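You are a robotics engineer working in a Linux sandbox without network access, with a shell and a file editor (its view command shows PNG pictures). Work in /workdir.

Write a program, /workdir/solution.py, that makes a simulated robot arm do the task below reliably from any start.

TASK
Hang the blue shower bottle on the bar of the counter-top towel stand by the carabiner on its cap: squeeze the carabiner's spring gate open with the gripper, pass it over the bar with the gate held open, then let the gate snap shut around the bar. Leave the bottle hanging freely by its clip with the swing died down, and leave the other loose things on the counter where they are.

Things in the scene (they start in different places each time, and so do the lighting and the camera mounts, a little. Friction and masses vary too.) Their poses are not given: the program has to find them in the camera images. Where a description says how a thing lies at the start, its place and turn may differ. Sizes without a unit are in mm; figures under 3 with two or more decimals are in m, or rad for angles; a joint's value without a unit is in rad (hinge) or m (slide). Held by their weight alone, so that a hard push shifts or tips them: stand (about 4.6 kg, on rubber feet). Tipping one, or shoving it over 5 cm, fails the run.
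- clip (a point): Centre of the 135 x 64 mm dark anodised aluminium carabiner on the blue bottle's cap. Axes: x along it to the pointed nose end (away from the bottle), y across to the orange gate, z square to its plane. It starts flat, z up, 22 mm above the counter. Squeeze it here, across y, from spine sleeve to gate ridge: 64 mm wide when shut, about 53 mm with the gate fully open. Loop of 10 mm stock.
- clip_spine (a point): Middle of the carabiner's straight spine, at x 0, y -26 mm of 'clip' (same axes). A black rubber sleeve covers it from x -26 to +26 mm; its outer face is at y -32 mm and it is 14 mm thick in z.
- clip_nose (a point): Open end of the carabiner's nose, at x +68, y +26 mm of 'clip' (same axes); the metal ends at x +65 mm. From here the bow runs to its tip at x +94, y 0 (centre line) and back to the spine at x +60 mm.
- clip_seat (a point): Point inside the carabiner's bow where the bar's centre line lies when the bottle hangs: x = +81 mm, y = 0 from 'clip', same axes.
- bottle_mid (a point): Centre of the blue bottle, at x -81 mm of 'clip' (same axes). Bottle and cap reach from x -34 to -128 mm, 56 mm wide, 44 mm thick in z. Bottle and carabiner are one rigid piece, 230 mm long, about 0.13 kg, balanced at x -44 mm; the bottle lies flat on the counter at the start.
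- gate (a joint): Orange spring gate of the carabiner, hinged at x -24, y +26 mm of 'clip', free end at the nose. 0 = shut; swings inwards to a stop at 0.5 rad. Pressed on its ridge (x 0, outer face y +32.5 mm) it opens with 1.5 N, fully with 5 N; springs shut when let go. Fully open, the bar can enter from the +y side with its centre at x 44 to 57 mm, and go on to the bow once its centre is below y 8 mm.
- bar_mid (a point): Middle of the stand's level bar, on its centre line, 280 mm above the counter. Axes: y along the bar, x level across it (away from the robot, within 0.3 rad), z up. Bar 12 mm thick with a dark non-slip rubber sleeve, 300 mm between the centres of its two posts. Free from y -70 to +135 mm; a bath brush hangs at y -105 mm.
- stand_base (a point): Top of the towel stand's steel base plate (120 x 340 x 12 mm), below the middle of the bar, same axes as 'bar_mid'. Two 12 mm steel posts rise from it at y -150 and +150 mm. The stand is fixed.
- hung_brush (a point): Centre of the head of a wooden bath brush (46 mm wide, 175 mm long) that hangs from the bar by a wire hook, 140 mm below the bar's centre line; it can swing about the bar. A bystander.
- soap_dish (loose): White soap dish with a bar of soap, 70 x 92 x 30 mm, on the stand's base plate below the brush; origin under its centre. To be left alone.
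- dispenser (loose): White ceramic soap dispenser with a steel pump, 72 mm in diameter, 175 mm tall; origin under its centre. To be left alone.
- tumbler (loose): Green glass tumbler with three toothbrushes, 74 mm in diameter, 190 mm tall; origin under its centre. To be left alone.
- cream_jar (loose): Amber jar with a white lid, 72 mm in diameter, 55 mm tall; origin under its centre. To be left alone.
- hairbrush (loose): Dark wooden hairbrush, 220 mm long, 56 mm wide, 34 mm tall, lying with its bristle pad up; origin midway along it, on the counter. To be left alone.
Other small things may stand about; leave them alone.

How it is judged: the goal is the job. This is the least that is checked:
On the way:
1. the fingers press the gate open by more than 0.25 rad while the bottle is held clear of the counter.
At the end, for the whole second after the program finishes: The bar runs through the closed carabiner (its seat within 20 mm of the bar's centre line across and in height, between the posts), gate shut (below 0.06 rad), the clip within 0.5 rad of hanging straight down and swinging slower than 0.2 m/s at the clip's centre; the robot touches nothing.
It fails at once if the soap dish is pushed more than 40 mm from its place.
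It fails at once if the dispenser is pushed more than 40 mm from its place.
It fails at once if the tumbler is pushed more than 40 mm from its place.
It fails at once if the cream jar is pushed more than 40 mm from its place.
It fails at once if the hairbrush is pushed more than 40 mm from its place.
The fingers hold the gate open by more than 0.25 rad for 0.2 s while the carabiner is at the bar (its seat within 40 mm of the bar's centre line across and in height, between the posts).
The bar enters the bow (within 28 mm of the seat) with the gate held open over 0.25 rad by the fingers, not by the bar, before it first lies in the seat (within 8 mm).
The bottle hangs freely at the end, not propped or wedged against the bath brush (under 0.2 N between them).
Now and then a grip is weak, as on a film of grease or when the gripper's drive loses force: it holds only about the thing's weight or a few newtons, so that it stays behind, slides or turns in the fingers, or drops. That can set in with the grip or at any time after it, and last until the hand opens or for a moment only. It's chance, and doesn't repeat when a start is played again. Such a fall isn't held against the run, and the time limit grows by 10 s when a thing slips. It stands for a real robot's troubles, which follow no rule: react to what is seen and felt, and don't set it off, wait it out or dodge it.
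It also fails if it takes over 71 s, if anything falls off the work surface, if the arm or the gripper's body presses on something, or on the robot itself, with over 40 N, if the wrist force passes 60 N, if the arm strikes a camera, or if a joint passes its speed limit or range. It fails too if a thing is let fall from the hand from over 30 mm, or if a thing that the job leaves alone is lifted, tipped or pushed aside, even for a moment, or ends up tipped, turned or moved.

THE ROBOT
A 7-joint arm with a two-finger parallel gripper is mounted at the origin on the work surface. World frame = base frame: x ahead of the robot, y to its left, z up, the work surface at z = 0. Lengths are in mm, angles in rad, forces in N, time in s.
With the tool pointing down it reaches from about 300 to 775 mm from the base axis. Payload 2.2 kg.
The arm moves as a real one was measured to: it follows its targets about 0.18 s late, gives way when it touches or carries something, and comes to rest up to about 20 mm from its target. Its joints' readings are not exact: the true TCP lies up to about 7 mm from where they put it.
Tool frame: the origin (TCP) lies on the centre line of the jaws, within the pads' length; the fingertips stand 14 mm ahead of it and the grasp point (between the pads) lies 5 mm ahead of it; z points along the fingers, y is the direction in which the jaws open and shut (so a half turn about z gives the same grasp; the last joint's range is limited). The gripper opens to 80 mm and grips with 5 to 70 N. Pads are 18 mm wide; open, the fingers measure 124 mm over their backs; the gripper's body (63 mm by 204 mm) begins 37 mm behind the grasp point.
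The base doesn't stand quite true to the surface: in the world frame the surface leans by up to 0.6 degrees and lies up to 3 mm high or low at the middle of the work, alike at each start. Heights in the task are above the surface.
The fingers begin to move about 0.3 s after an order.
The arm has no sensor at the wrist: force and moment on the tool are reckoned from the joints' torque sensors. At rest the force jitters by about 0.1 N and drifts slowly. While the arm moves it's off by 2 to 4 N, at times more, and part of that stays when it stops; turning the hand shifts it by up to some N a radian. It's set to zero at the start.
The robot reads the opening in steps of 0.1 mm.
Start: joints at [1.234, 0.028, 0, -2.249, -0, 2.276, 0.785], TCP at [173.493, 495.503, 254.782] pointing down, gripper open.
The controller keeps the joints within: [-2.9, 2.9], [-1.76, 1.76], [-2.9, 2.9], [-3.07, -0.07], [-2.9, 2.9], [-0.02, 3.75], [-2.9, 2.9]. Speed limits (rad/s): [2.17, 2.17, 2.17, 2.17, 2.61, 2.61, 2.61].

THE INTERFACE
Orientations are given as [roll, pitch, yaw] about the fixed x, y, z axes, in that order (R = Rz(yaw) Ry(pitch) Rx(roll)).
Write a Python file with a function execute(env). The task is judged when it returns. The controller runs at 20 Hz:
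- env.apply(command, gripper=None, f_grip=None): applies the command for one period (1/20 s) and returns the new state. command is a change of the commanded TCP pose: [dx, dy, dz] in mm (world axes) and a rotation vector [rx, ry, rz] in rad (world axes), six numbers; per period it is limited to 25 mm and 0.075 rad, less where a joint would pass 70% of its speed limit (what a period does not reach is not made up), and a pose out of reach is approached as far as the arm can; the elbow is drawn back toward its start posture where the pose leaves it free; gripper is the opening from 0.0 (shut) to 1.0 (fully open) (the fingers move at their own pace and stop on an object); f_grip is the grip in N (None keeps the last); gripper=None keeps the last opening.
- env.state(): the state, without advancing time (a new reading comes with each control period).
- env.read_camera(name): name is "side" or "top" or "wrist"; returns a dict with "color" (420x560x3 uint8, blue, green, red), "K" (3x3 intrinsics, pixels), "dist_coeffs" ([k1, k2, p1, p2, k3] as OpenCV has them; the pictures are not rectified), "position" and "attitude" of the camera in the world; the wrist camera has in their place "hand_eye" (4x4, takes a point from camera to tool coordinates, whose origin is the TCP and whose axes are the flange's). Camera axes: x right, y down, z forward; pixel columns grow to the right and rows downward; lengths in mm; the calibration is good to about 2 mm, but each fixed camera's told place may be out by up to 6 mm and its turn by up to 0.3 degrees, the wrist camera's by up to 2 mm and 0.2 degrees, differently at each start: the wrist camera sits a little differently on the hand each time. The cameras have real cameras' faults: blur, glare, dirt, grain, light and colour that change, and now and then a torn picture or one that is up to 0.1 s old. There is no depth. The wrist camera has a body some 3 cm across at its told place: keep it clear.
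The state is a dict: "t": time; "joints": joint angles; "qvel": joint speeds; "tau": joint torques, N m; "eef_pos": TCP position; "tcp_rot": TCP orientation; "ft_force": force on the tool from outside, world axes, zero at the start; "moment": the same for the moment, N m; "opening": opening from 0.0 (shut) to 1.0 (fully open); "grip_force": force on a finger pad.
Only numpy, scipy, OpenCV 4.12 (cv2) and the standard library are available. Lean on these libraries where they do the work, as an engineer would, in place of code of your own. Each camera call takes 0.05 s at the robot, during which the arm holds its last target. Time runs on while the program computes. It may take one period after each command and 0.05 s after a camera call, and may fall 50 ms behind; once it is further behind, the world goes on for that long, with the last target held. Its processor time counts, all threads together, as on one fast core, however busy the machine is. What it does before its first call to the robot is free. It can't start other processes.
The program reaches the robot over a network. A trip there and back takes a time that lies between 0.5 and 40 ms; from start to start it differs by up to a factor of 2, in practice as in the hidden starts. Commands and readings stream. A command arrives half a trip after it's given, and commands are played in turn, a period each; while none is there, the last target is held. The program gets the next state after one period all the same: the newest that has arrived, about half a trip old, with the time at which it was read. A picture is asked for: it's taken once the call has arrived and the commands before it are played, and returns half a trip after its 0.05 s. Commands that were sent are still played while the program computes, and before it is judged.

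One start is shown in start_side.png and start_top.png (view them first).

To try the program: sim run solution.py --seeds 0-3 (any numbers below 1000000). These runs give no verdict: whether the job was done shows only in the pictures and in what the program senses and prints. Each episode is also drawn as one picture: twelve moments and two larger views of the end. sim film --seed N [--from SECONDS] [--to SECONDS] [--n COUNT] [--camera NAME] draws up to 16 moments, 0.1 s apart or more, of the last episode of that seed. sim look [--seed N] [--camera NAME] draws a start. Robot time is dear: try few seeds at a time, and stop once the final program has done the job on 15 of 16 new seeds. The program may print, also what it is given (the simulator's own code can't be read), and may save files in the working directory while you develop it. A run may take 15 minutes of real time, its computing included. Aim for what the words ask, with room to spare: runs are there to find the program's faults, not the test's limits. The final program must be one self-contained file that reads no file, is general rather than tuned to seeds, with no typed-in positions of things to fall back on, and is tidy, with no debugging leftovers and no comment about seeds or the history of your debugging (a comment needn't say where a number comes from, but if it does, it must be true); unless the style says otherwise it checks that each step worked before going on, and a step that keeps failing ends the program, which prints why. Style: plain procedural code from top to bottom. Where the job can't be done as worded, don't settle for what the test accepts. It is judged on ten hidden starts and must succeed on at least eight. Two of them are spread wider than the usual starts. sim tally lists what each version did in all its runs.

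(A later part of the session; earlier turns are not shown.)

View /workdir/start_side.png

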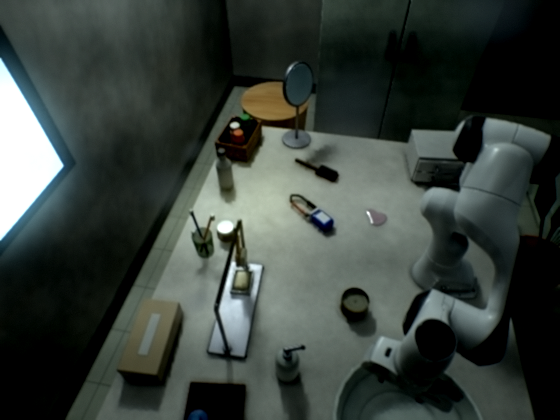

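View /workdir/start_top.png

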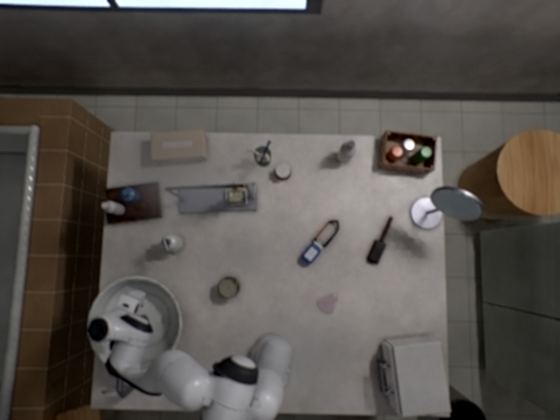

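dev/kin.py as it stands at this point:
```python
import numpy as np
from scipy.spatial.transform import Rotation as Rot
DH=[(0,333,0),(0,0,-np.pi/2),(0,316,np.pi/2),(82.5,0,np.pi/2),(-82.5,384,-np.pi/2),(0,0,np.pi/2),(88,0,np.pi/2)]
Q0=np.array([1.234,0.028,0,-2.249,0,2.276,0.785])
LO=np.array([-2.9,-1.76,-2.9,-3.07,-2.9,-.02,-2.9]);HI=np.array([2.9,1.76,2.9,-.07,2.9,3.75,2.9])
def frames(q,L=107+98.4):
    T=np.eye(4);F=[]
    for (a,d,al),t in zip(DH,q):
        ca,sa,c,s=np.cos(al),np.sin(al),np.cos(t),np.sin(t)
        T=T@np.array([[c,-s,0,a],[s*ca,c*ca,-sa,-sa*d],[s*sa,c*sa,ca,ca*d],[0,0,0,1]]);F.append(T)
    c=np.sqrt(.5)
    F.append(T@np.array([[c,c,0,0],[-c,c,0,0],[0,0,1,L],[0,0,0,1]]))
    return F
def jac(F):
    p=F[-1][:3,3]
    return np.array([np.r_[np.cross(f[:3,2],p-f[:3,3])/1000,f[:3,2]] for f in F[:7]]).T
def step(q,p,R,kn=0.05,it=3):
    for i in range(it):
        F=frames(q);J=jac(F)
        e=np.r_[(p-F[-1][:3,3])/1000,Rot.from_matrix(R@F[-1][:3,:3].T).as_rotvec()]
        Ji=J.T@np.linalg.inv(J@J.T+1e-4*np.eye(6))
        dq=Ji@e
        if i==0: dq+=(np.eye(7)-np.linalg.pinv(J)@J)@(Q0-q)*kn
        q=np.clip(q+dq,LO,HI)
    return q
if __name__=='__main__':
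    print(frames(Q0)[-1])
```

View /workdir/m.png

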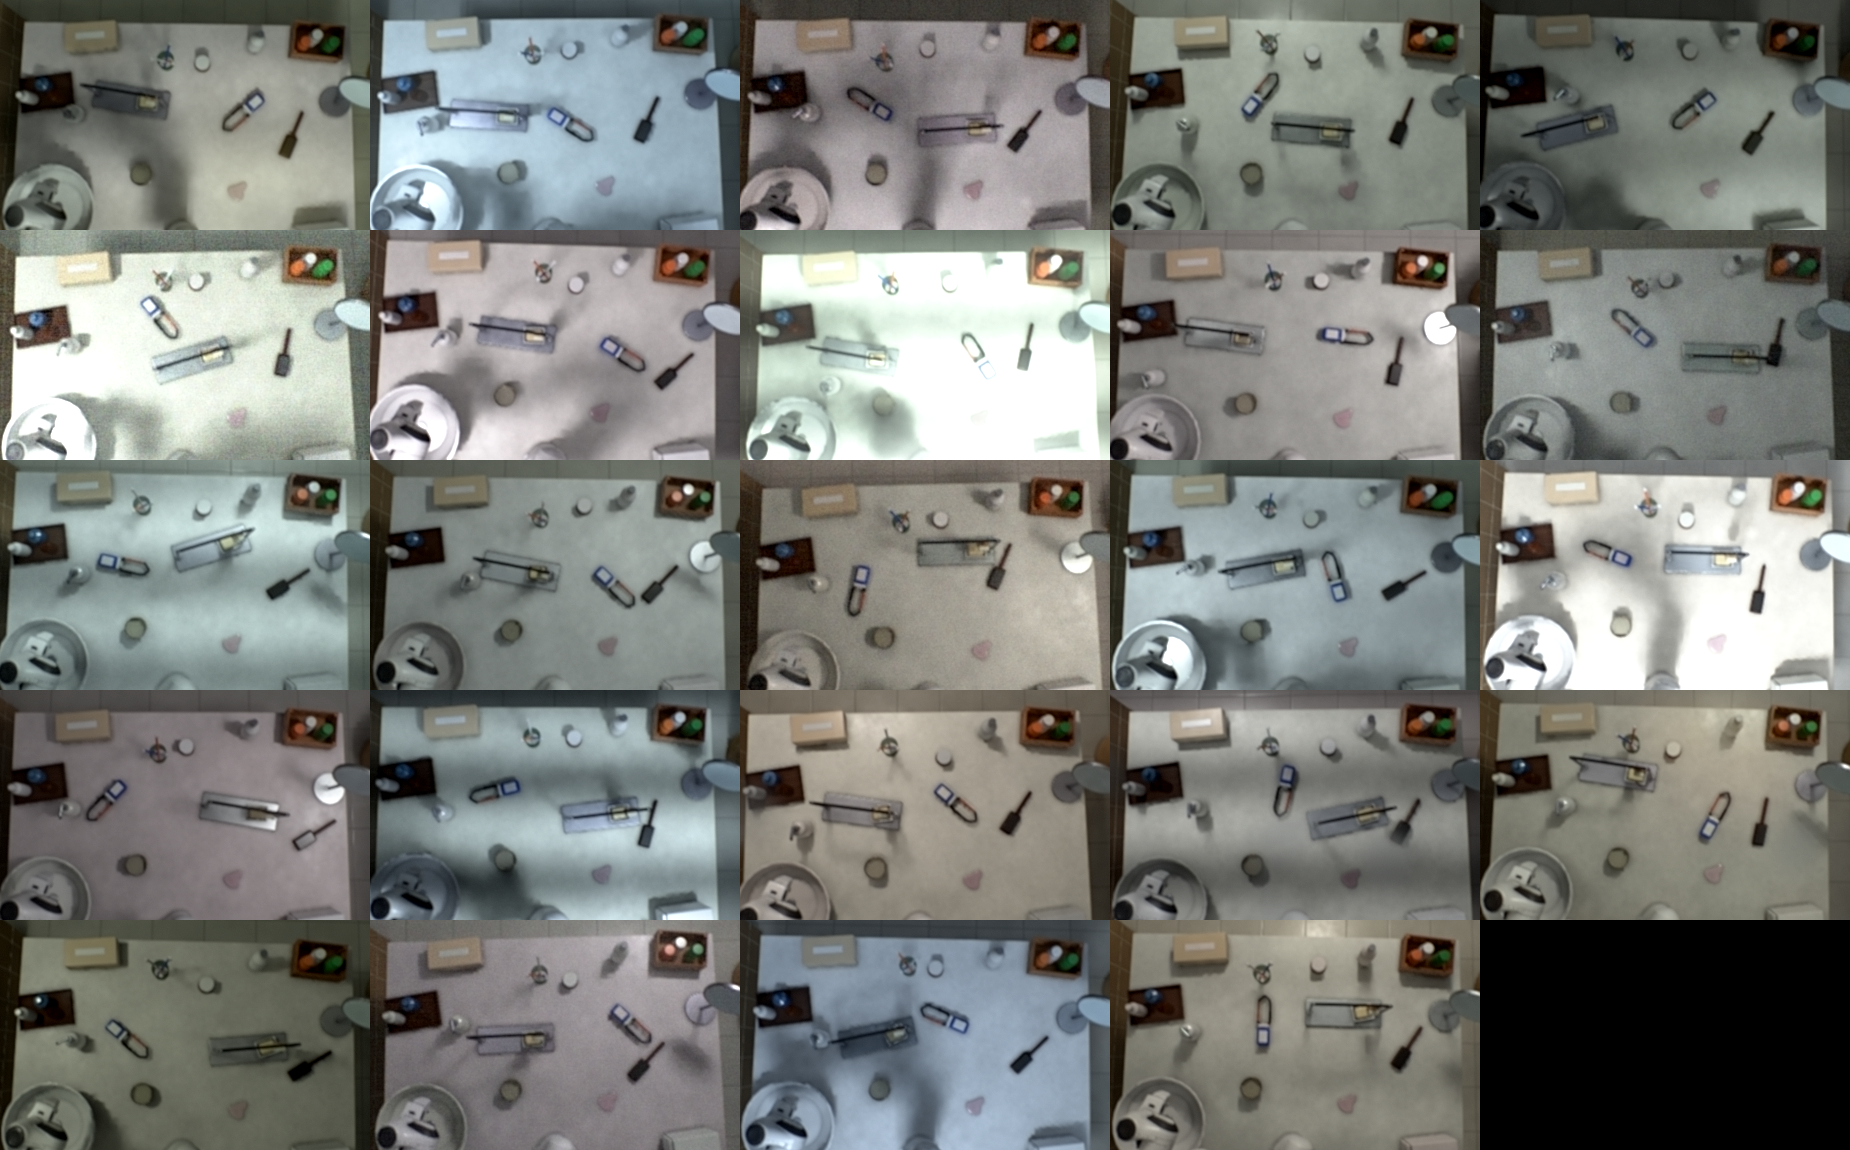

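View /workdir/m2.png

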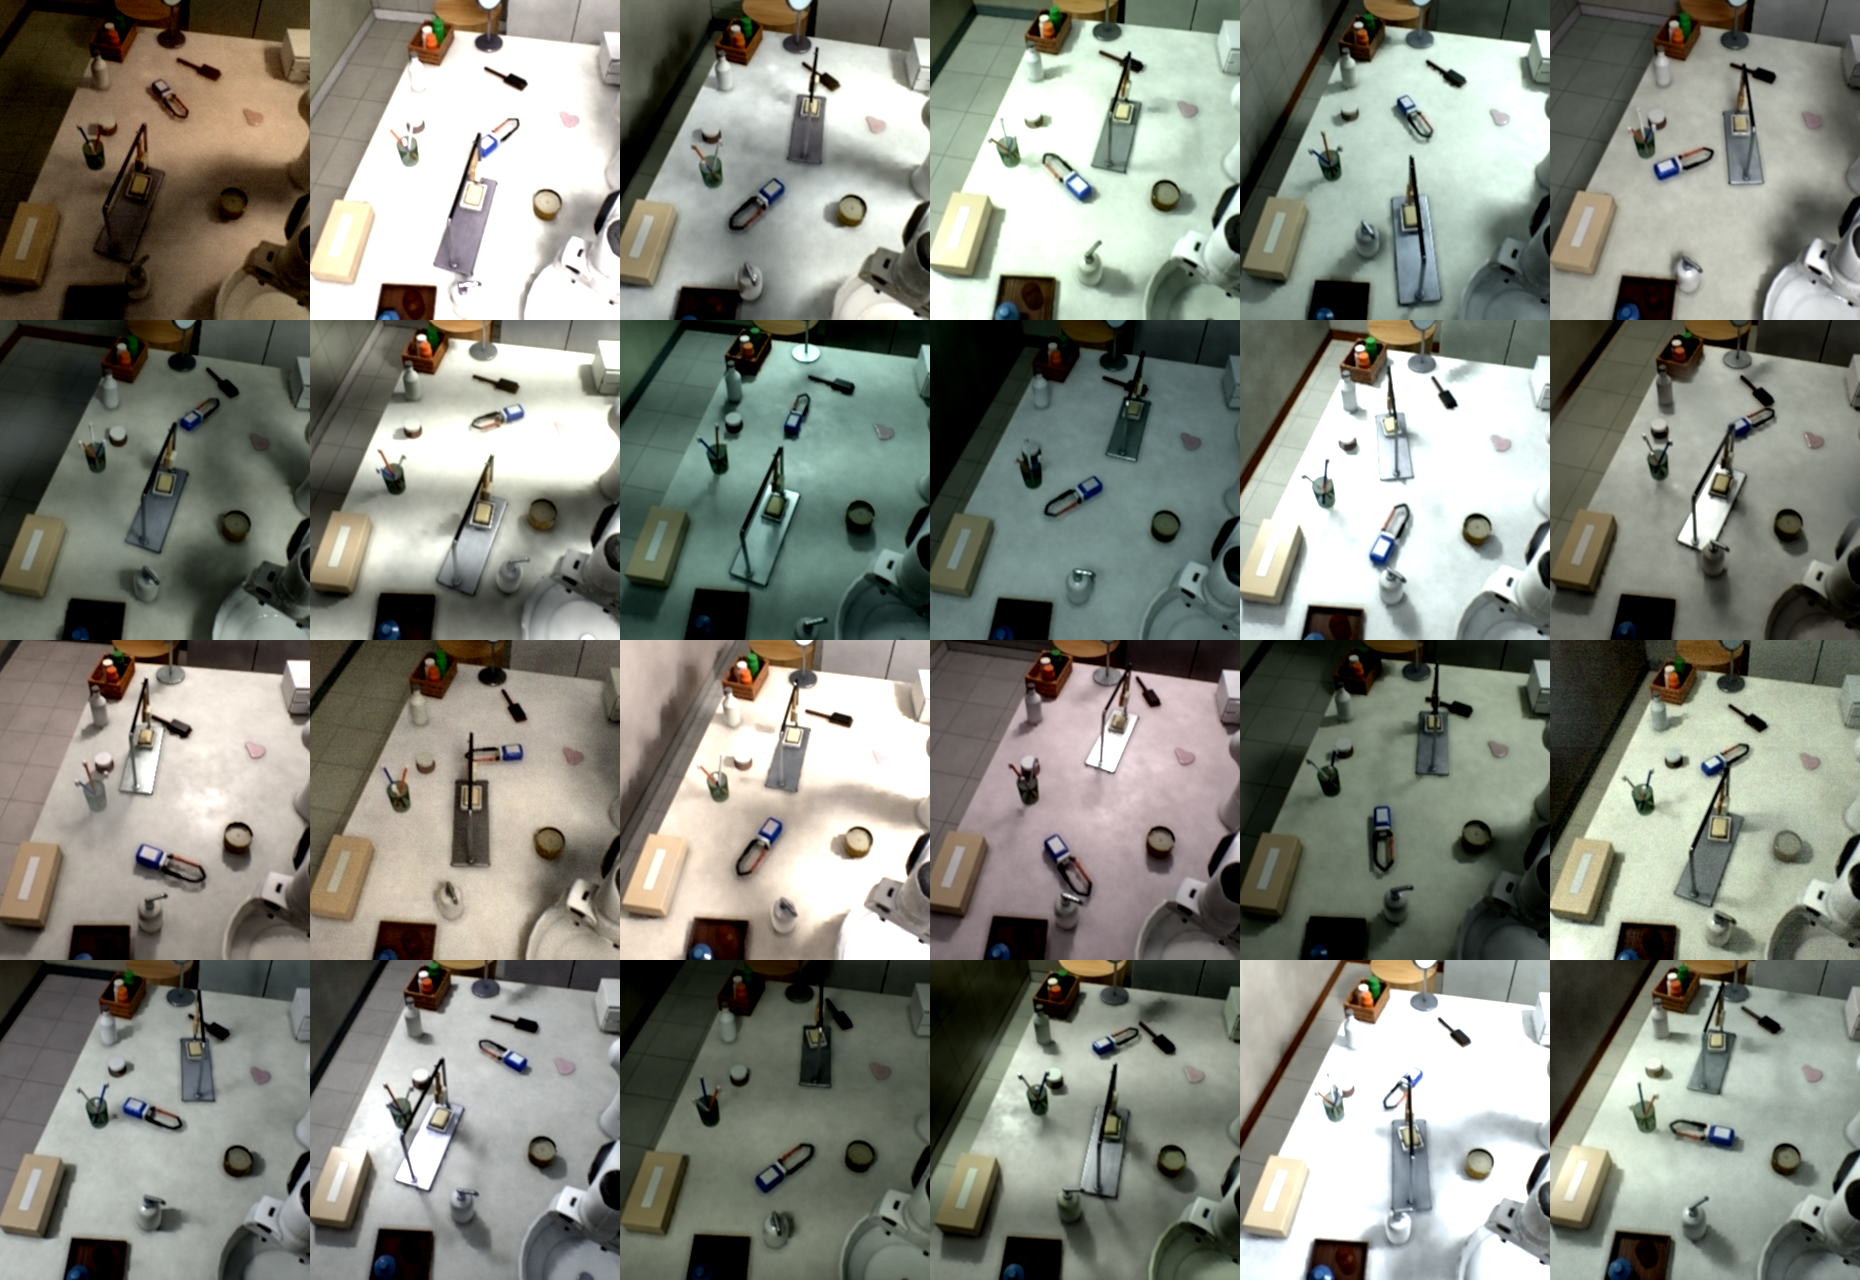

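```bash
cd /workdir/dev; cat > coarse.py <<'E'
import cv2, numpy as np
from scipy.spatial.transform import Rotation as Rot
CELL=4.0
X0,Y0,NX,NY=180.0,-620.0,180,300

def project(view, pts):
    c=(np.asarray(pts,float)-view['p'])@view['R']
    xy=c[...,:2]/np.maximum(c[...,2:],1.0)
    k1,k2,p1,p2,k3=view['dist']
    x,y=xy[...,0],xy[...,1]
    r2=np.minimum(x*x+y*y,1.2)
    g=1+r2*(k1+r2*(k2+r2*k3))
    K=view['K']
    return np.stack([K[0,0]*(x*g+2*p1*x*y+p2*(r2+2*x*x))+K[0,2],K[1,1]*(y*g+p1*(r2+2*y*y)+2*p2*x*y)+K[1,2]],-1)

def sample(img,uv):
    return cv2.remap(img,uv.astype(np.float32),None,cv2.INTER_LINEAR,borderMode=cv2.BORDER_REPLICATE)

def plan_view(view,z):
    """log colour relative to surroundings on the plane z; rows x, cols y"""
    gx,gy=np.meshgrid(X0+CELL*np.arange(NX),Y0+CELL*np.arange(NY),indexing='ij')
    img=sample(view['img'],project(view,np.dstack([gx,gy,np.full_like(gx,z)])))
    ground=cv2.medianBlur(img,51)
    return np.log((img+8.0)/(ground+8.0)).astype(np.float32)

def turned(kernel,yaw):
    c=(kernel.shape[0]-1)/2
    return cv2.warpAffine(kernel,cv2.getRotationMatrix2D((c,c),np.degrees(yaw),1),kernel.shape[:2])

def find_bottle(views):
    n=32
    x,y=np.meshgrid(*2*[CELL*np.arange(-n,n+1)],indexing='ij')
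    t=np.zeros((2*n+1,2*n+1,2),np.float32)
    t[(x>-128)&(x<-48)&(abs(y)<29)]=(-.8,1)
    t[(x>-116)&(x<-64)&(abs(y)<17)]=(0,0)
    px=lambda P:np.int32(np.round((np.array(P)[:,::-1]/CELL+n)*16))
    cv2.polylines(t,[px([(-28,-26),(60,-26),(94,0),(68,26)])],False,(-1,0),2,cv2.LINE_8,4)
    cv2.polylines(t,[px([(-28,26),(66,26)])],False,(-.6,-.5),2,cv2.LINE_8,4)
    t=cv2.GaussianBlur(t,(0,0),1.0)
    feats=[]
    for v in views:
        L=plan_view(v,28)
        feats.append(cv2.GaussianBlur(np.dstack([np.clip(L.mean(2),-1,0.1),np.clip(L[...,0]-L[...,2],-1,1)]),(0,0),.7))
    best=(-1,)
    for yaw in np.arange(0,2*np.pi,np.pi/18):
        k=turned(t,yaw)
        mask=cv2.dilate((np.abs(k).sum(2)>.1).astype(np.uint8),np.ones((7,7)))
        mask=np.maximum(mask,turned(((x>-128)&(x<90)&(abs(y)<30)).astype(np.uint8),yaw)).astype(np.float32)
        k=(k-[(k[...,0]*mask).sum()/mask.sum(),0])*mask[...,None]; k=(k/np.linalg.norm(k)).astype(np.float32)
        s=0
        for f in feats:
            num=sum(cv2.filter2D(f[...,i],-1,k[...,i]) for i in (0,1))
            en=cv2.filter2D((f**2).sum(2),-1,mask)-cv2.filter2D(f[...,0],-1,mask)**2/mask.sum()
            s=s+num/np.sqrt(np.maximum(en,0)+2)/len(feats)
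        i,j=np.unravel_index(s.argmax(),s.shape)
        if s[i,j]>best[0]: best=(s[i,j],X0+CELL*i,Y0+CELL*j,yaw)
    return best

def find_stand(views):
    layers=[(plan_view(v,280).mean(2),plan_view(v,12).mean(2)) for v in views]
    best=(-1,)
    c=((NY-1)/2,(NX-1)/2)
    for yaw in np.arange(-.6,.601,.03):
        M=cv2.getRotationMatrix2D(c,-np.degrees(yaw),1)
        s=0
        for (hi,lo),w in zip(layers,(1,.6)):
            hi,lo=[cv2.blur(cv2.warpAffine(a,M,(NY,NX)),(3,1)) for a in (hi,lo)]
            ridge=np.clip(np.minimum(np.roll(hi,3,0),np.roll(hi,-3,0))-hi,0,.35)
            ex=np.clip(np.abs(np.roll(lo,1,0)-np.roll(lo,-1,0)),0,.25)
            ey=np.clip(np.abs(np.roll(lo,1,1)-np.roll(lo,-1,1)),0,.25)
            ex=cv2.blur(ex,(85,1));ey=cv2.blur(ey,(1,29))
            sc=cv2.blur(ridge,(75,1))+.5*(np.roll(ex,15,0)+np.roll(ex,-15,0))+.35*(np.roll(ey,43,1)+np.roll(ey,-43,1))
            s=s+w*(sc+cv2.dilate(sc,np.ones((3,5))))/2
        i,j=np.unravel_index(s.argmax(),s.shape)
        if s[i,j]>best[0]:
            u,v=cv2.invertAffineTransform(M)@[j,i,1]
            best=(s[i,j],X0+CELL*v,Y0+CELL*u,yaw)
    return best

def fixed(c):
    return dict(img=c['color'],K=c['K'],dist=c['dist_coeffs'],p=c['position'],R=Rot.from_euler('xyz',c['attitude']).as_matrix())
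if __name__=='__main__':
    import pickle,time
    cv2.setNumThreads(1)
    T=[];S=[];res=[]
    for s in range(28):
        d=pickle.load(open(f'data/s{s}.pkl','rb'));V=[fixed(d['top']),fixed(d['side'])]
        t0=time.time();b=find_bottle(V);t1=time.time();st=find_stand(V);t2=time.time()
        print(s,np.round(b,2).tolist(),np.round(st,2).tolist(),round(t1-t0,2),round(t2-t1,2),np.round(find_bottle(V[:1]),2).tolist(),np.round(find_bottle(V[1:]),2).tolist())
        res.append((b,st))
        for v,L,sl in zip(V,(T,S),(np.s_[110:340,90:460],np.s_[100:420,120:430])):
            im=v['img'].copy()
            for P,o,z in (([(-128,0,0),(0,0,0),(0,26,0),(94,0,0)],b,22),([(0,-150,-268),(0,-150,0),(0,150,0),(0,150,-268),(60,170,-268),(-60,170,-268)],st,280)):
                for p in project(v,Rot.from_euler('z',o[3]).apply(P)+[o[1],o[2],z]): cv2.circle(im,tuple(np.int32(p+.5)),2,(0,0,255),-1)
            L.append(im[sl])
    pickle.dump(res,open('data/res.pkl','wb'))
    T+=[T[0]*0]*2
    cv2.imwrite('../m.png',np.vstack([np.hstack(T[i:i+5]) for i in range(0,30,5)]))
E
python3 coarse.py
```

View /workdir/m.png

```text
0 [0.54, 564.0, -208.0, 0.0] [0.7, 598.03, 134.93, -0.21] 6.29 0.24 [0.68, 568.0, -208.0, 0.0] [0.64, 560.0, -192.0, 0.0]
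1 [0.64, 612.0, 280.0, 2.44] [0.97, 402.67, -190.47, 0.36] 6.25 0.24 [0.69, 604.0, 284.0, 2.62] [0.74, 616.0, 276.0, 2.44]
2 [0.55, 624.0, -148.0, 5.41] [1.03, 569.2, 197.81, -0.15] 6.1 0.21 [0.67, 620.0, -152.0, 5.41] [0.56, 624.0, -140.0, 5.41]
3 [0.63, 452.0, 188.0, 4.71] [0.99, 556.05, -154.79, 0.15] 6.03 0.2 [0.61, 452.0, 188.0, 4.71] [0.65, 452.0, 184.0, 4.71]
4 [0.44, 532.0, -240.0, 2.27] [0.99, 596.15, 242.28, -0.15] 6.08 0.22 [0.7, 528.0, -240.0, 2.27] [0.46, 800.0, -456.0, 2.97]
5 [0.58, 456.0, -104.0, 4.19] [0.94, 517.22, 265.76, -0.06] 6.07 0.22 [0.66, 456.0, -104.0, 4.19] [0.51, 452.0, -100.0, 4.01]
6 [0.72, 584.0, 232.0, 1.05] [0.91, 464.42, -164.67, 0.06] 6.08 0.21 [0.73, 584.0, 232.0, 1.05] [0.72, 580.0, 232.0, 1.05]
7 [0.58, 620.0, 140.0, 5.59] [1.02, 460.9, -71.47, -0.06] 6.09 0.22 [0.67, 620.0, 136.0, 5.59] [0.61, 624.0, 144.0, 5.59]
8 [0.56, 528.0, -144.0, 2.27] [0.97, 454.52, 347.11, 0.27] 6.09 0.22 [0.67, 528.0, -144.0, 2.27] [0.54, 528.0, -152.0, 2.27]
9 [0.48, 636.0, 80.0, 3.84] [0.84, 464.43, -48.59, 0.27] 6.12 0.22 [0.66, 640.0, 80.0, 3.84] [0.77, 628.0, 96.0, 3.84]
10 [0.62, 444.0, -340.0, 4.19] [0.94, 539.52, 140.99, -0.12] 6.11 0.21 [0.72, 444.0, -344.0, 4.19] [0.66, 444.0, -324.0, 4.19]
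11 [0.51, 484.0, -224.0, 0.52] [0.66, 474.54, 288.38, -0.18] 6.01 0.22 [0.49, 480.0, -224.0, 0.52] [0.58, 488.0, -220.0, 0.52]
12 [0.65, 556.0, -268.0, 4.54] [0.91, 557.72, 291.9, -0.12] 6.13 0.21 [0.69, 556.0, -268.0, 4.54] [0.62, 556.0, -276.0, 4.54]
13 [0.6, 600.0, 144.0, 0.87] [0.72, 457.25, -245.68, -0.03] 6.03 0.21 [0.72, 612.0, 148.0, 0.87] [0.76, 596.0, 148.0, 0.87]
14 [0.61, 528.0, 228.0, 4.54] [0.77, 619.86, -131.38, 0.33] 6.11 0.21 [0.67, 528.0, 232.0, 4.54] [0.66, 532.0, 220.0, 4.54]
15 [0.6, 440.0, -272.0, 4.01] [0.91, 524.61, 161.36, -0.18] 6.04 0.22 [0.66, 440.0, -272.0, 4.01] [0.57, 436.0, -268.0, 4.01]
16 [0.61, 456.0, 296.0, 2.97] [0.83, 640.0, -144.0, 0.0] 6.05 0.2 [0.68, 452.0, 296.0, 2.97] [0.61, 460.0, 296.0, 2.97]
17 [0.64, 520.0, -160.0, 0.35] [1.01, 531.33, 134.04, 0.21] 6.0 0.21 [0.71, 516.0, -160.0, 0.35] [0.63, 520.0, -164.0, 0.35]
18 [0.77, 592.0, 276.0, 1.22] [0.92, 572.0, -160.0, 0.0] 6.06 0.21 [0.8, 596.0, 276.0, 1.22] [0.77, 592.0, 280.0, 1.22]
19 [0.59, 536.0, 336.0, 2.44] [0.94, 505.95, -254.01, -0.18] 6.14 0.24 [0.71, 532.0, 336.0, 2.44] [0.54, 544.0, 332.0, 2.27]
20 [0.61, 568.0, 244.0, 1.75] [0.83, 464.89, -234.28, 0.12] 6.13 0.22 [0.71, 564.0, 244.0, 1.75] [0.65, 572.0, 240.0, 1.75]
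21 [0.53, 516.0, -176.0, 4.01] [0.87, 511.89, 246.92, -0.15] 6.09 0.21 [0.64, 524.0, -176.0, 4.01] [0.63, 508.0, -172.0, 4.01]
22 [0.61, 564.0, 48.0, 2.97] [0.94, 456.62, -225.43, 0.21] 6.01 0.21 [0.66, 564.0, 44.0, 2.97] [0.67, 560.0, 56.0, 2.97]
23 [0.64, 476.0, -252.0, 5.76] [0.9, 640.39, 187.05, -0.15] 6.02 0.21 [0.74, 476.0, -256.0, 5.76] [0.64, 476.0, -244.0, 5.76]
24 [0.59, 480.0, 240.0, 4.01] [0.92, 466.13, -271.47, 0.09] 6.03 0.22 [0.64, 480.0, 244.0, 4.01] [0.81, 484.0, 232.0, 4.01]
25 [0.54, 516.0, -360.0, 3.84] [0.92, 484.0, 156.0, 0.0] 6.13 0.21 [0.53, 516.0, -360.0, 3.84] [0.59, 520.0, -352.0, 4.01]
26 [0.59, 588.0, -76.0, 1.22] [0.85, 493.04, 203.78, 0.24] 6.12 0.22 [0.7, 584.0, -76.0, 1.22] [0.52, 592.0, -72.0, 1.22]
27 [0.59, 576.0, 132.0, 0.0] [0.75, 600.0, -212.0, 0.0] 6.13 0.23 [0.76, 580.0, 128.0, 0.0] [0.69, 572.0, 140.0, 0.0]
```

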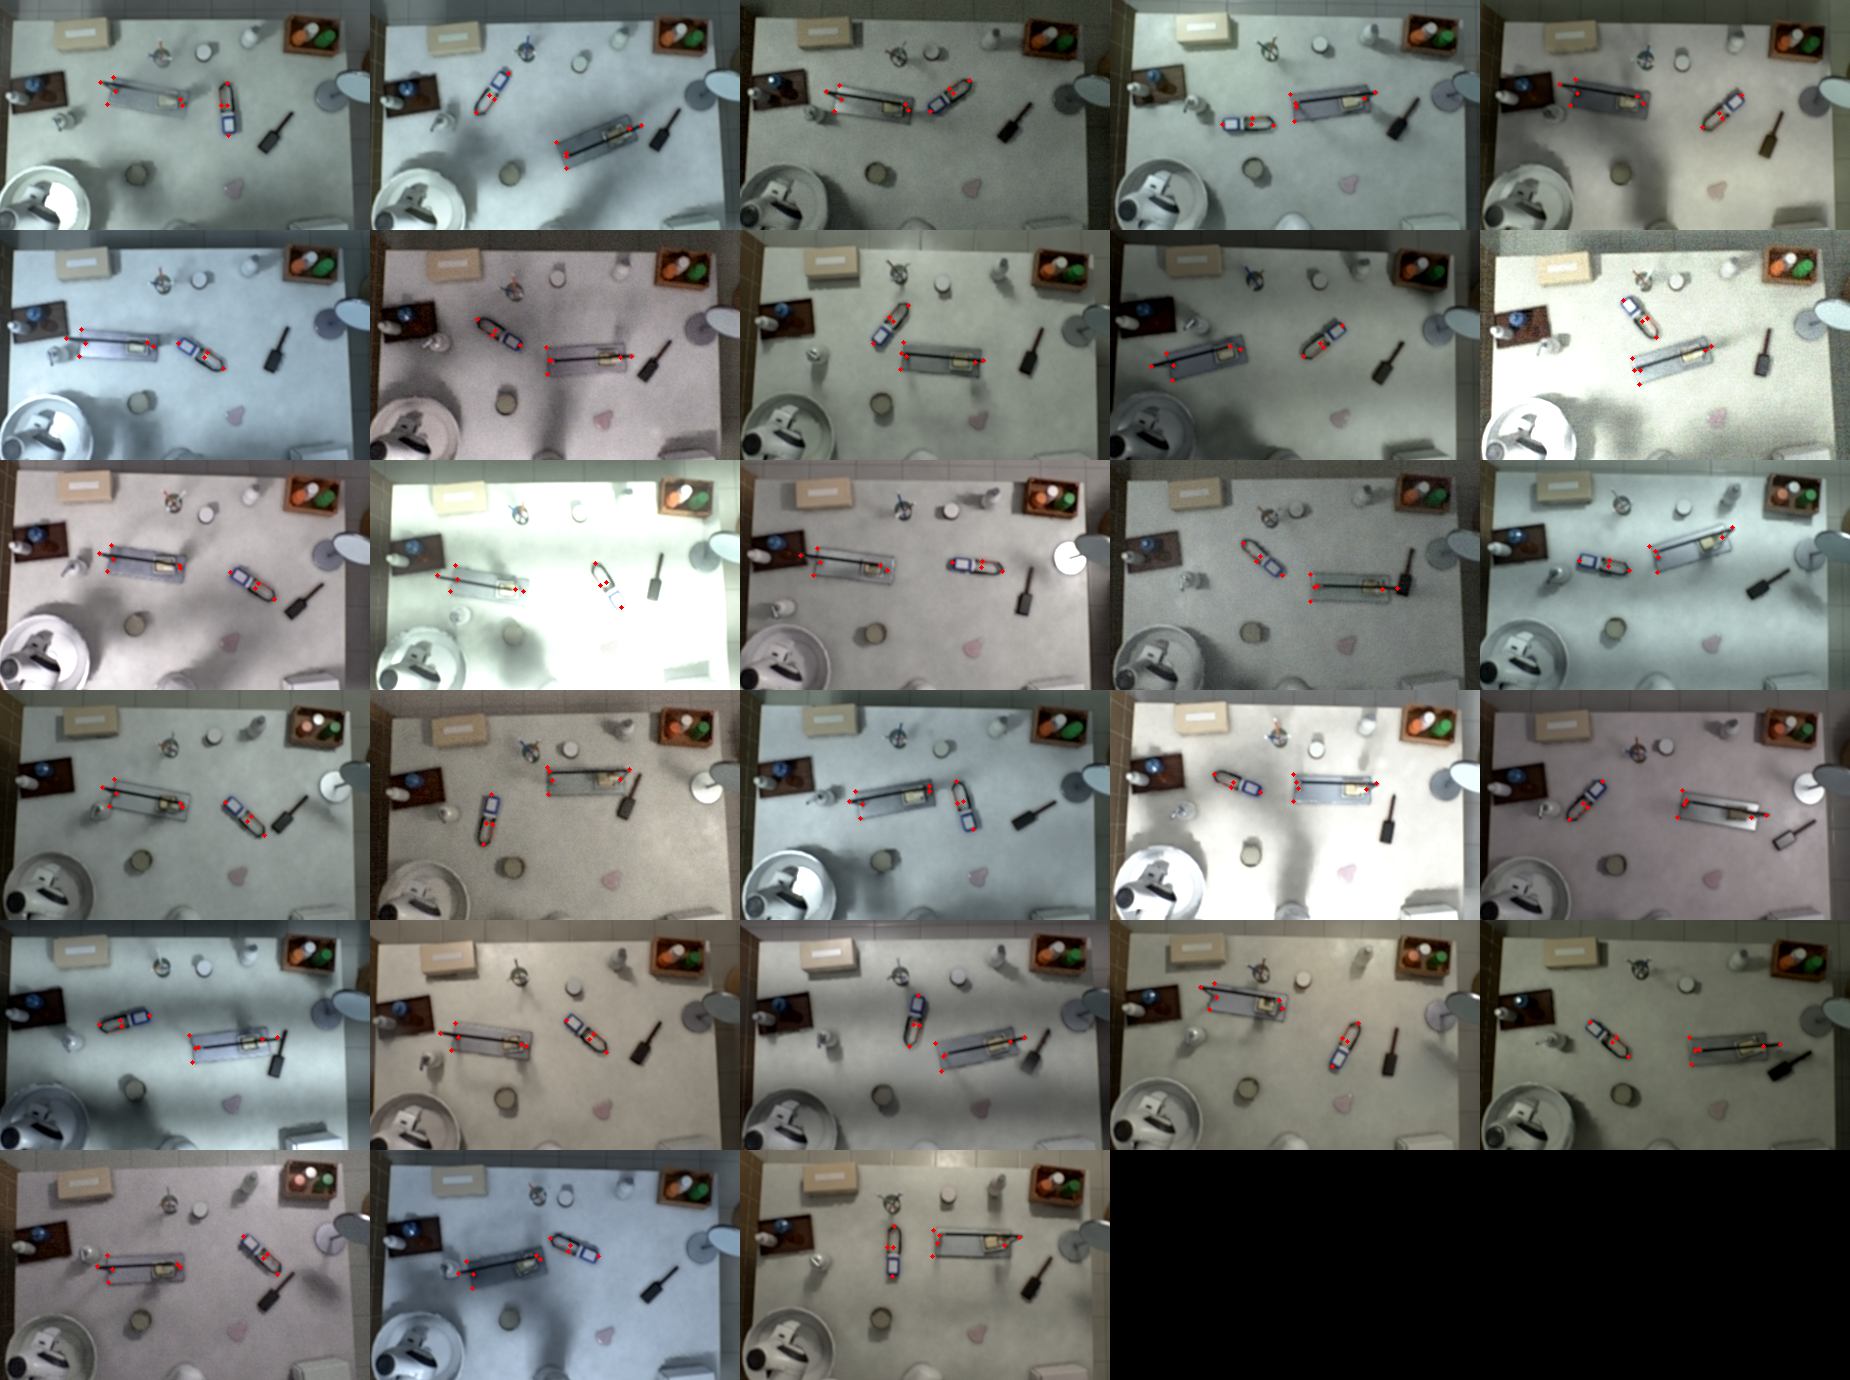

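```bash
cd /workdir/dev; cat > geo.py <<'E'
from kin import *
import pickle
np.set_printoptions(precision=2,suppress=True,linewidth=170)
def box(P,lo,hi): return np.linalg.norm(np.maximum(np.maximum(np.array(lo)-P,P-np.array(hi)),0),axis=1)
def cap(P,a,b,r):
    a,b=np.array(a,float),np.array(b,float);d=b-a;t=np.clip((P-a)@d/max(d@d,1e-9),0,1);return np.linalg.norm(P-a-t[:,None]*d,axis=1)-r
def cyl(P,r,z0,z1): return np.hypot(np.maximum(np.hypot(P[:,0],P[:,1])-r,0),np.maximum(np.maximum(z0-P[:,2],P[:,2]-z1),0))
loc=lambda T,P:(P-T[:3,3])@T[:3,:3]
def tooldist(T,P):
    t=loc(T,P)
    return dict(hand=box(t,(-32,-103,-98),(32,103,-32)).min(),fing=min(box(t,(-10,27,-32),(10,62,14)).min(),box(t,(-10,-62,-32),(10,-27,14)).min()),cam=cap(t,(81,15,-80),(40,15,-80),18).min(),l7=cyl(t,46,-290,-98).min(),bulge=box(t,(-27,0,-137),(27,92,-103)).min())
def dist(q,P):
    F=frames(q);d=tooldist(F[-1],P);a=loc(F[4],P);b=loc(F[5],P)
    d['l6']=cap(b,(0,0,0),(88,0,0),50).min()
    d['l5']=min(cap(a,(0,0,0),(0,85,0),50).min(),cap(a,(0,80,0),(0,70,-130),38).min(),cap(a,(0,0,-400),(0,0,-200),62).min())
    return d
def stand(x,y,yaw):
    P=[(0,s,280) for s in np.arange(-150,151,5)]+[(0,s,z) for s in(-150,150) for z in np.arange(0,280,5)]
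    return Rot.from_euler('z',yaw).apply(P)+[x,y,0]
def ik(p,R,q):
    q=np.array(q,float)
    for i in range(30):
        F=frames(q);J=jac(F);J[:,2]=0
        e=np.r_[(p-F[-1][:3,3])/1000,Rot.from_matrix(R@F[-1][:3,:3].T).as_rotvec()]
        dq=J.T@np.linalg.solve(J@J.T+1e-4*np.eye(6),e);q+=dq*min(1,.5/np.abs(dq).max())
    return q
def grasp(x,y,yaw,al):
    C=Rot.from_euler('z',yaw)
    R=(C*Rot.from_euler('y',np.pi+al)).as_matrix()
    return np.array([x,y,22])-5*R[:,2],R
if __name__=='__main__':
  for s,(b,st) in enumerate(pickle.load(open('data/res.pkl','rb'))):
    out=[]
    for al in(-.3,0,.25,.5):
        p,R=grasp(*b[1:],al);az=np.arctan2(p[1],p[0])
        q7=(az-b[3]-np.pi+.785+np.pi)%(2*np.pi)-np.pi
        q=ik(p,R,[az,.4,0,-2,0,2.4,q7]);m=(1e9,)
        for h in(0,50,100,150,250):
            qq=ik(p+[0,0,h],R,q);d=dist(qq,stand(*st[1:]));k=min(d,key=d.get);m=min(m,(int(d[k]-6),k,h))
        out.append(f'{m} {q[6]:.2f}')
    print(s,out)
E
python3 geo.py
cat > g2.py <<'E'
from geo import *
def pose(s,phi,rho,beta,bx,by,al=0):
    C=(Rot.from_euler('y',rho)*Rot.from_euler('z',-np.pi/2+phi)*Rot.from_euler('y',-np.pi/2+beta)).as_matrix()
    T=np.eye(4);T[:3,:3]=C@Rot.from_euler('y',np.pi+al).as_matrix()
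    T[:3,3]=np.array([0,s,280])-C@[bx,by,0]-5*T[:3,2];return T
P=stand(0,0,0);bar=P[:61];post=P[61:]
for phi in(.6,.7,.8):
  for name,a in dict(entry=(.4,0,49,20),entry0=(.4,0,49,55),relroll=(.28,0,79,0),rel0=(0,0,79,0),reltilt=(0,0,79,0,.25),mix=(.12,0,79,0,.17)).items():
    T=pose(-35,phi,*a);o=[]
    for X in(bar,post):
        d=tooldist(T,X);k=min(d,key=d.get);o.append((k,int(d[k]-6)))
    h=T[2,3]-T[2,2]*np.array([110,200,280])-46
    T[:2,3]-=35*T[:2,2];d=tooldist(T,post);k=min(d,key=d.get);o.append((k,int(d[k]-6)))
    print(phi,name,o,h)
E
python3 g2.py
```

```text
0 ["(30, 'l5', 0) -3.36", "(46, 'l5', 0) -2.71", "(36, 'l5', 0) -2.61", "(45, 'l5', 0) -2.58"]
1 ["(198, 'l5', 0) 1.63", "(208, 'l5', 0) 1.91", "(210, 'l5', 0) 2.31", "(220, 'l5', 0) 2.74"]
2 ["(48, 'l5', 100) -1.13", "(39, 'l5', 0) -1.72", "(85, 'l5', 0) -1.87", "(124, 'l5', 0) -1.93"]
3 ["(168, 'hand', 0) 0.12", "(154, 'l6', 0) -0.39", "(97, 'l7', 0) -1.20", "(47, 'l7', 0) -1.65"]
4 ["(211, 'l5', 0) 1.09", "(180, 'l5', 0) 1.23", "(195, 'l5', 100) 1.79", "(202, 'hand', 0) 2.85"]
5 ["(95, 'l7', 0) 0.11", "(111, 'l5', 0) -0.49", "(101, 'l5', 0) -1.32", "(165, 'l5', 50) -1.71"]
6 ["(141, 'l7', 0) -3.65", "(152, 'l5', 0) -3.03", "(167, 'l5', 0) -2.85", "(185, 'l5', 0) -2.79"]
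7 ["(0, 'l5', 0) -0.84", "(21, 'l6', 0) -1.44", "(51, 'l5', 0) -1.67", "(40, 'l5', 0) -1.77"]
8 ["(228, 'l5', 0) 1.17", "(187, 'l5', 0) 1.39", "(198, 'l5', 150) 2.13", "(194, 'l7', 0) 3.01"]
9 ["(54, 'l5', 0) 0.37", "(36, 'l5', 0) 0.21", "(22, 'l6', 50) -0.21", "(13, 'l6', 100) -1.03"]
10 ["(161, 'l5', 100) -0.29", "(175, 'l5', 0) -0.92", "(216, 'l5', 0) -1.38", "(279, 'l5', 50) -1.63"]
11 ["(229, 'l5', 50) 2.08", "(194, 'l5', 0) 2.97", "(185, 'l5', 50) 3.30", "(173, 'l5', 50) 3.43"]
12 ["(217, 'l5', 100) -0.50", "(241, 'l5', 0) -1.06", "(287, 'l5', 0) -1.41", "(341, 'l5', 0) -1.60"]
13 ["(141, 'l7', 0) -3.66", "(168, 'l5', 0) -2.99", "(182, 'l5', 0) -2.82", "(198, 'l5', 0) -2.76"]
14 ["(181, 'hand', 0) 0.13", "(160, 'l6', 0) -0.20", "(106, 'l7', 0) -0.82", "(53, 'l7', 0) -1.39"]
15 ["(121, 'l5', 100) -0.05", "(132, 'l5', 0) -0.64", "(164, 'l5', 0) -1.27", "(228, 'l5', 50) -1.63"]
16 ["(221, 'hand', 0) 1.26", "(244, 'hand', 0) 1.54", "(252, 'hand', 0) 2.28", "(261, 'hand', 0) 3.02"]
17 ["(22, 'l5', 0) -3.96", "(53, 'l5', 0) -3.00", "(23, 'l5', 50) -2.79", "(-20, 'l5', 50) -2.71"]
18 ["(154, 'l7', 0) 2.58", "(192, 'cam', 0) 3.14", "(213, 'cam', 0) -2.96", "(238, 'cam', 0) -2.88"]
19 ["(306, 'l5', 0) 1.68", "(327, 'l5', 0) 2.04", "(334, 'l5', 0) 2.50", "(353, 'l5', 0) 2.89"]
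20 ["(209, 'l5', 0) 2.04", "(220, 'l5', 0) 2.59", "(238, 'l5', 0) 2.94", "(265, 'l5', 0) 3.15"]
21 ["(94, 'l5', 50) 0.03", "(112, 'l5', 0) -0.42", "(139, 'l5', 50) -1.06", "(199, 'hand', 0) -1.51"]
22 ["(99, 'hand', 0) 0.96", "(73, 'l6', 0) 1.04", "(31, 'l6', 0) 1.56", "(53, 'hand', 0) 0.60"]
23 ["(192, 'l5', 0) -2.53", "(194, 'l5', 0) -2.32", "(184, 'l5', 0) -2.33", "(187, 'l5', 0) -2.34"]
24 ["(289, 'l5', 0) 0.53", "(270, 'l5', 0) 0.38", "(256, 'hand', 0) -0.39", "(211, 'l7', 0) -1.51"]
25 ["(166, 'l5', 0) -0.14", "(189, 'l5', 0) -0.52", "(222, 'l5', 0) -0.97", "(269, 'l5', 0) -1.35"]
26 ["(23, 'l5', 0) 1.98", "(-13, 'l5', 0) 2.58", "(-20, 'l5', 50) 2.97", "(-37, 'l5', 50) 3.18"]
27 ["(85, 'hand', 0) -1.52", "(84, 'hand', 0) -2.13", "(84, 'hand', 0) -2.20", "(84, 'hand', 0) -2.22"]
0.6 entry [('hand', 11), ('bulge', 32), ('hand', 22)] [220.58 240.37 257.96]
0.6 entry0 [('hand', 10), ('bulge', 65), ('hand', 54)] [231.83 251.62 269.21]
0.6 relroll [('hand', 41), ('bulge', 18), ('hand', 8)] [176.02 190.07 202.55]
0.6 rel0 [('hand', 41), ('bulge', 10), ('bulge', 6)] [155. 155. 155.]
0.6 reltilt [('bulge', 11), ('bulge', 9), ('hand', 5)] [183.45 205.72 225.51]
0.6 mix [('bulge', 22), ('bulge', 13), ('hand', 5)] [182.55 203.66 222.43]
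0.7 entry [('hand', 11), ('bulge', 45), ('hand', 33)] [223.67 246.25 266.32]
0.7 entry0 [('hand', 11), ('hand', 76), ('hand', 67)] [234.1  256.68 276.75]
0.7 relroll [('hand', 41), ('bulge', 31), ('hand', 19)] [178.55 194.57 208.82]
0.7 rel0 [('hand', 41), ('bulge', 21), ('hand', 10)] [155. 155. 155.]
0.7 reltilt [('bulge', 15), ('bulge', 21), ('hand', 10)] [183.45 205.72 225.51]
0.7 mix [('hand', 24), ('bulge', 23), ('hand', 14)] [183.63 205.58 225.1 ]
0.8 entry [('hand', 11), ('hand', 51), ('hand', 46)] [226.42 251.56 273.91]
0.8 entry0 [('hand', 11), ('fing', 73), ('hand', 80)] [235.92 261.06 283.41]
0.8 relroll [('hand', 41), ('hand', 36), ('hand', 32)] [180.87 198.72 214.58]
0.8 rel0 [('hand', 40), ('hand', 33), ('hand', 23)] [155. 155. 155.]
0.8 reltilt [('hand', 16), ('hand', 30), ('hand', 23)] [183.45 205.72 225.51]
0.8 mix [('hand', 24), ('hand', 34), ('hand', 25)] [184.62 207.35 227.56]
```

```bash
cd /workdir/dev; cat > g3.py <<'E'
from geo import *
def pose(st,s,phi,rho,bx,by,al=0,off=(0,0,0),beta=0):
    S=Rot.from_euler('z',st[2])
    C=(S*Rot.from_euler('y',rho)*Rot.from_euler('z',-np.pi/2+phi)*Rot.from_euler('y',-np.pi/2+beta)).as_matrix()
    R=C@Rot.from_euler('y',np.pi+al).as_matrix()
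    return np.r_[st[:2],280]+S.apply(np.array([0,s,0])+off)-C@[bx,by,0]-5*R[:,2],R
def selfd(q):
    F=frames(q);P=np.array([(0,0,z) for z in range(0,340,30)],float)
    d=dist(q,P);return int(min(d.values())-70)
if __name__=='__main__':
 for s,(b,st) in enumerate(pickle.load(open('data/res.pkl','rb'))):
  st=np.array(st[1:])
  if s not in(1,6,7,8,9,13,22,24,11,23,16):continue
  print(s,st)
  for phi in(.5,.75):
    o=[]
    q=[np.arctan2(st[1]+150,st[0]-130),0,0,-2.5,-1.6,1.8,0]
    for a in ((.35,49,20,0),(.35,49,80,0),(.35,49,130,0),(.1,79,0,.2)):
        p,R=pose(st,-35,phi,*a);qq=ik(p,R,q);o.append(f'{qq[[1,3,4,5]]}{selfd(qq)}')
    print('  ',phi,*o)
E
python3 g3.py
```

```text
1 [ 402.67 -190.47    0.36]
   0.5 [-0.22 -2.87 -2.83  2.21]90 [-0.3  -2.87 -3.05  2.3 ]85 [-0.34 -2.86 -3.25  2.36]88 [-0.09 -2.81 -2.75  2.21]105
   0.75 [-0.23 -2.82 -3.27  2.35]95 [-0.23 -2.78 -3.5   2.37]109 [-0.22 -2.73 -3.68  2.38]131 [-0.1  -2.81 -3.19  2.27]99
6 [ 464.42 -164.67    0.06]
   0.5 [-0.08 -2.73 -2.17  2.04]123 [-0.24 -2.84 -2.31  2.13]101 [-0.37 -2.9  -2.44  2.23]91 [ 0.06 -2.64 -2.14  2.09]145
   0.75 [-0.14 -2.74 -2.55  2.28]135 [-0.23 -2.78 -2.74  2.37]112 [-0.29 -2.79 -2.92  2.44]103 [ 0.01 -2.68 -2.52  2.22]154
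7 [460.9  -71.47  -0.06]
   0.5 [-0.06 -2.72 -1.73  1.84]109 [-0.28 -2.9  -1.78  1.88]62 [-0.49 -3.03 -1.83  1.94]21 [ 0.07 -2.63 -1.72  1.91]134
   0.75 [-0.19 -2.82 -2.04  2.08]93 [-0.37 -2.94 -2.17  2.18]64 [-0.52 -3.01 -2.31  2.31]51 [-0.02 -2.73 -2.05  2.07]117
8 [454.52 347.11   0.27]
   0.5 [ 0.35 -2.15 -1.27  1.56]252 [ 0.18 -2.34 -1.25  1.55]208 [ 0.04 -2.49 -1.23  1.54]173 [ 0.45 -2.06 -1.26  1.65]270
   0.75 [ 0.21 -2.32 -1.47  1.79]208 [ 0.04 -2.51 -1.48  1.8 ]162 [-0.12 -2.66 -1.5   1.81]125 [ 0.33 -2.23 -1.48  1.83]229
9 [464.43 -48.59   0.27]
   0.5 [-0.14 -2.8  -2.12  2.02]100 [-0.32 -2.92 -2.26  2.11]75 [-0.47 -2.99 -2.4   2.23]64 [ 0.01 -2.71 -2.09  2.06]124
   0.75 [-0.21 -2.82 -2.5   2.26]112 [-0.32 -2.87 -2.71  2.36]85 [-0.38 -2.87 -2.9   2.44]74 [-0.05 -2.76 -2.48  2.2 ]132
11 [474.54 288.38  -0.18]
   0.5 [ 0.48 -1.93 -0.99  1.31]277 [ 0.33 -2.11 -0.93  1.29]266 [ 0.21 -2.24 -0.88  1.27]241 [ 0.55 -1.87 -0.98  1.41]278
   0.75 [ 0.32 -2.15 -1.13  1.53]256 [ 0.16 -2.33 -1.1   1.52]214 [ 0.02 -2.48 -1.07  1.51]181 [ 0.43 -2.07 -1.16  1.6 ]269
13 [ 457.25 -245.68   -0.03]
   0.5 [-0.02 -2.65 -2.27  2.09]147 [-0.16 -2.75 -2.41  2.18]131 [-0.26 -2.8  -2.55  2.26]119 [ 0.11 -2.57 -2.23  2.14]167
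   0.75 [-0.07 -2.65 -2.65  2.31]158 [-0.14 -2.68 -2.84  2.39]142 [-0.18 -2.68 -3.01  2.45]137 [ 0.07 -2.6  -2.62  2.27]175
16 [ 640. -144.    0.]
   0.5 [ 0.33 -2.18 -1.93  2.03]247 [ 0.18 -2.33 -2.01  2.06]213 [ 0.06 -2.45 -2.07  2.1 ]189 [ 0.44 -2.07 -1.88  2.09]268
   0.75 [ 0.26 -2.23 -2.22  2.27]246 [ 0.16 -2.32 -2.33  2.33]230 [ 0.08 -2.38 -2.44  2.38]222 [ 0.38 -2.14 -2.21  2.27]262
22 [ 456.62 -225.43    0.21]
   0.5 [-0.05 -2.68 -2.6   2.19]157 [-0.15 -2.73 -2.77  2.27]136 [-0.21 -2.74 -2.93  2.34]128 [ 0.07 -2.61 -2.54  2.21]174
   0.75 [-0.07 -2.65 -3.01  2.37]151 [-0.1  -2.63 -3.21  2.42]153 [-0.11 -2.61 -3.39  2.44]162 [ 0.05 -2.62 -2.96  2.31]160
23 [640.39 187.05  -0.15]
   0.5 [ 0.59 -1.76 -1.27  1.51]278 [ 0.42 -1.99 -1.26  1.51]274 [ 0.28 -2.16 -1.24  1.51]250 [ 0.69 -1.66 -1.24  1.59]276
   0.75 [ 0.44 -1.98 -1.43  1.76]275 [ 0.27 -2.19 -1.45  1.78]240 [ 0.13 -2.35 -1.46  1.79]202 [ 0.56 -1.87 -1.44  1.81]278
24 [ 466.13 -271.47    0.09]
   0.5 [ 0.02 -2.59 -2.51  2.19]177 [-0.08 -2.65 -2.67  2.26]164 [-0.15 -2.67 -2.81  2.33]150 [ 0.14 -2.51 -2.46  2.22]192
   0.75 [-0.   -2.56 -2.91  2.38]179 [-0.04 -2.56 -3.1   2.43]177 [-0.06 -2.54 -3.27  2.47]181 [ 0.11 -2.53 -2.87  2.33]190
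```

```bash
cd /workdir/dev; cat > b1.py <<'E'
from coarse import *
import pickle
l,p,t,s=pickle.load(open('data/p1.pkl','rb'))
def wv(c,st):
    R=Rot.from_euler('xyz',st['tcp_rot']).as_matrix();H=c['hand_eye']
    return dict(img=c['color'],K=c['K'],dist=c['dist_coeffs'],p=st['eef_pos']+R@H[:3,3],R=R@H[:3,:3])
V=[wv(*x) for x in p]
if __name__=='__main__':
  o=[]
  for v in V[2:5]:
    gx,gy=np.meshgrid(np.arange(-140,110,.25),np.arange(-60,60,.25),indexing='ij')
    P=Rot.from_euler('z',.06).apply(np.c_[gx.ravel(),gy.ravel(),gx.ravel()*0])+[562,-200,22]
    im=sample(v['img'],project(v,P.reshape(gx.shape+(3,))))
    im[::40,::4]=(0,160,0);im[::4,::40]=(0,160,0);im[560]=(0,0,255);im[:,240]=(0,0,255)
    o.append(im)
  cv2.imwrite('../m.png',np.hstack(o))
E
python3 b1.py
```

View /workdir/m.png

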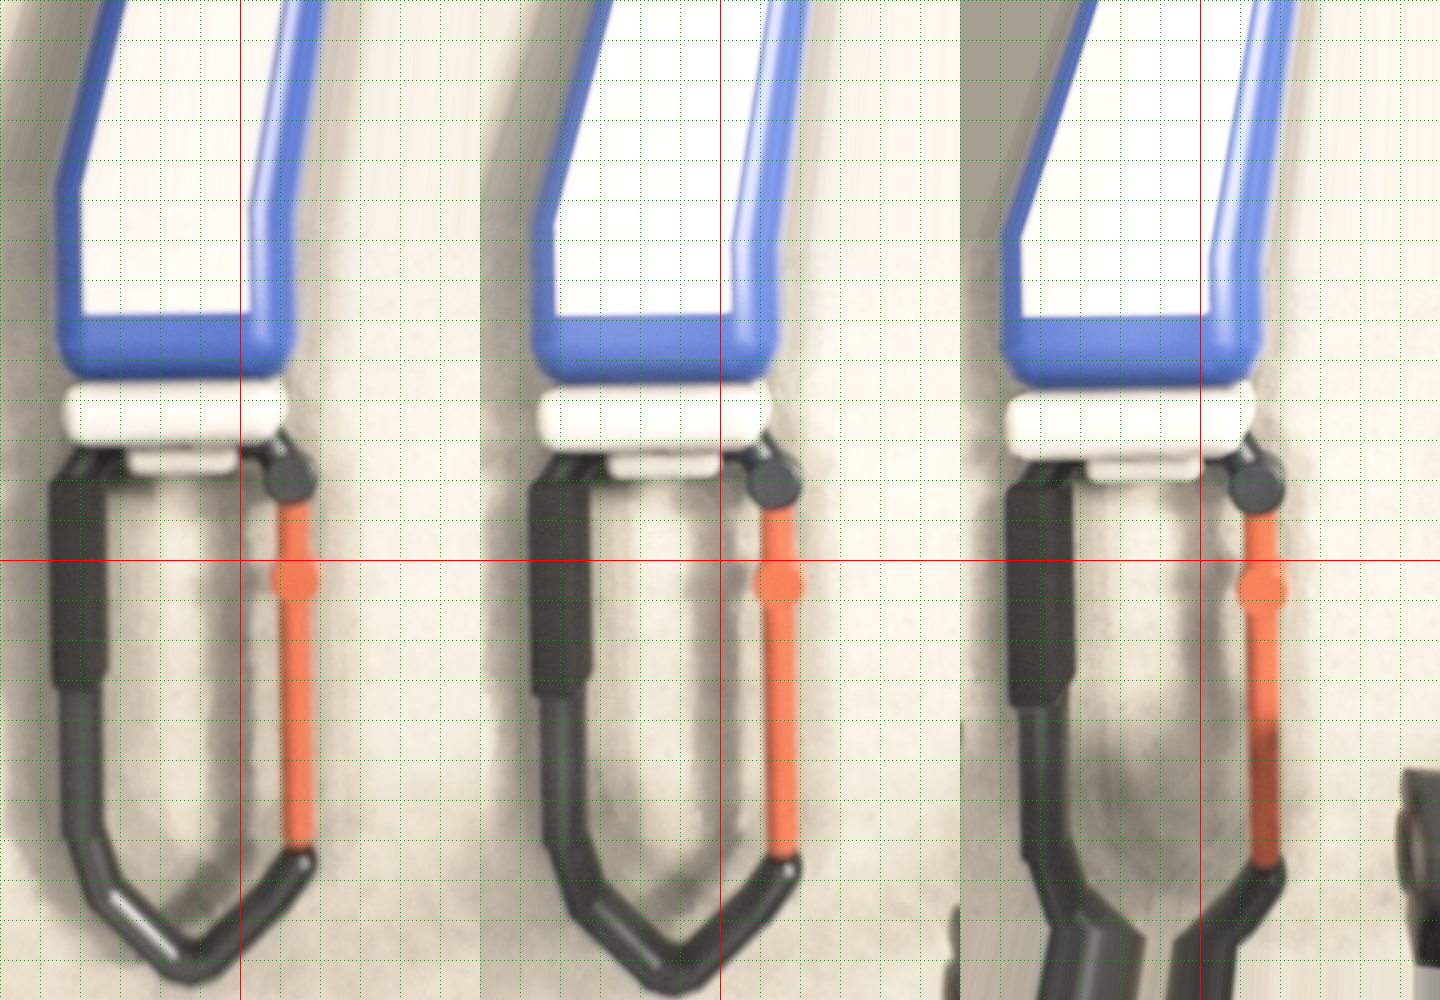

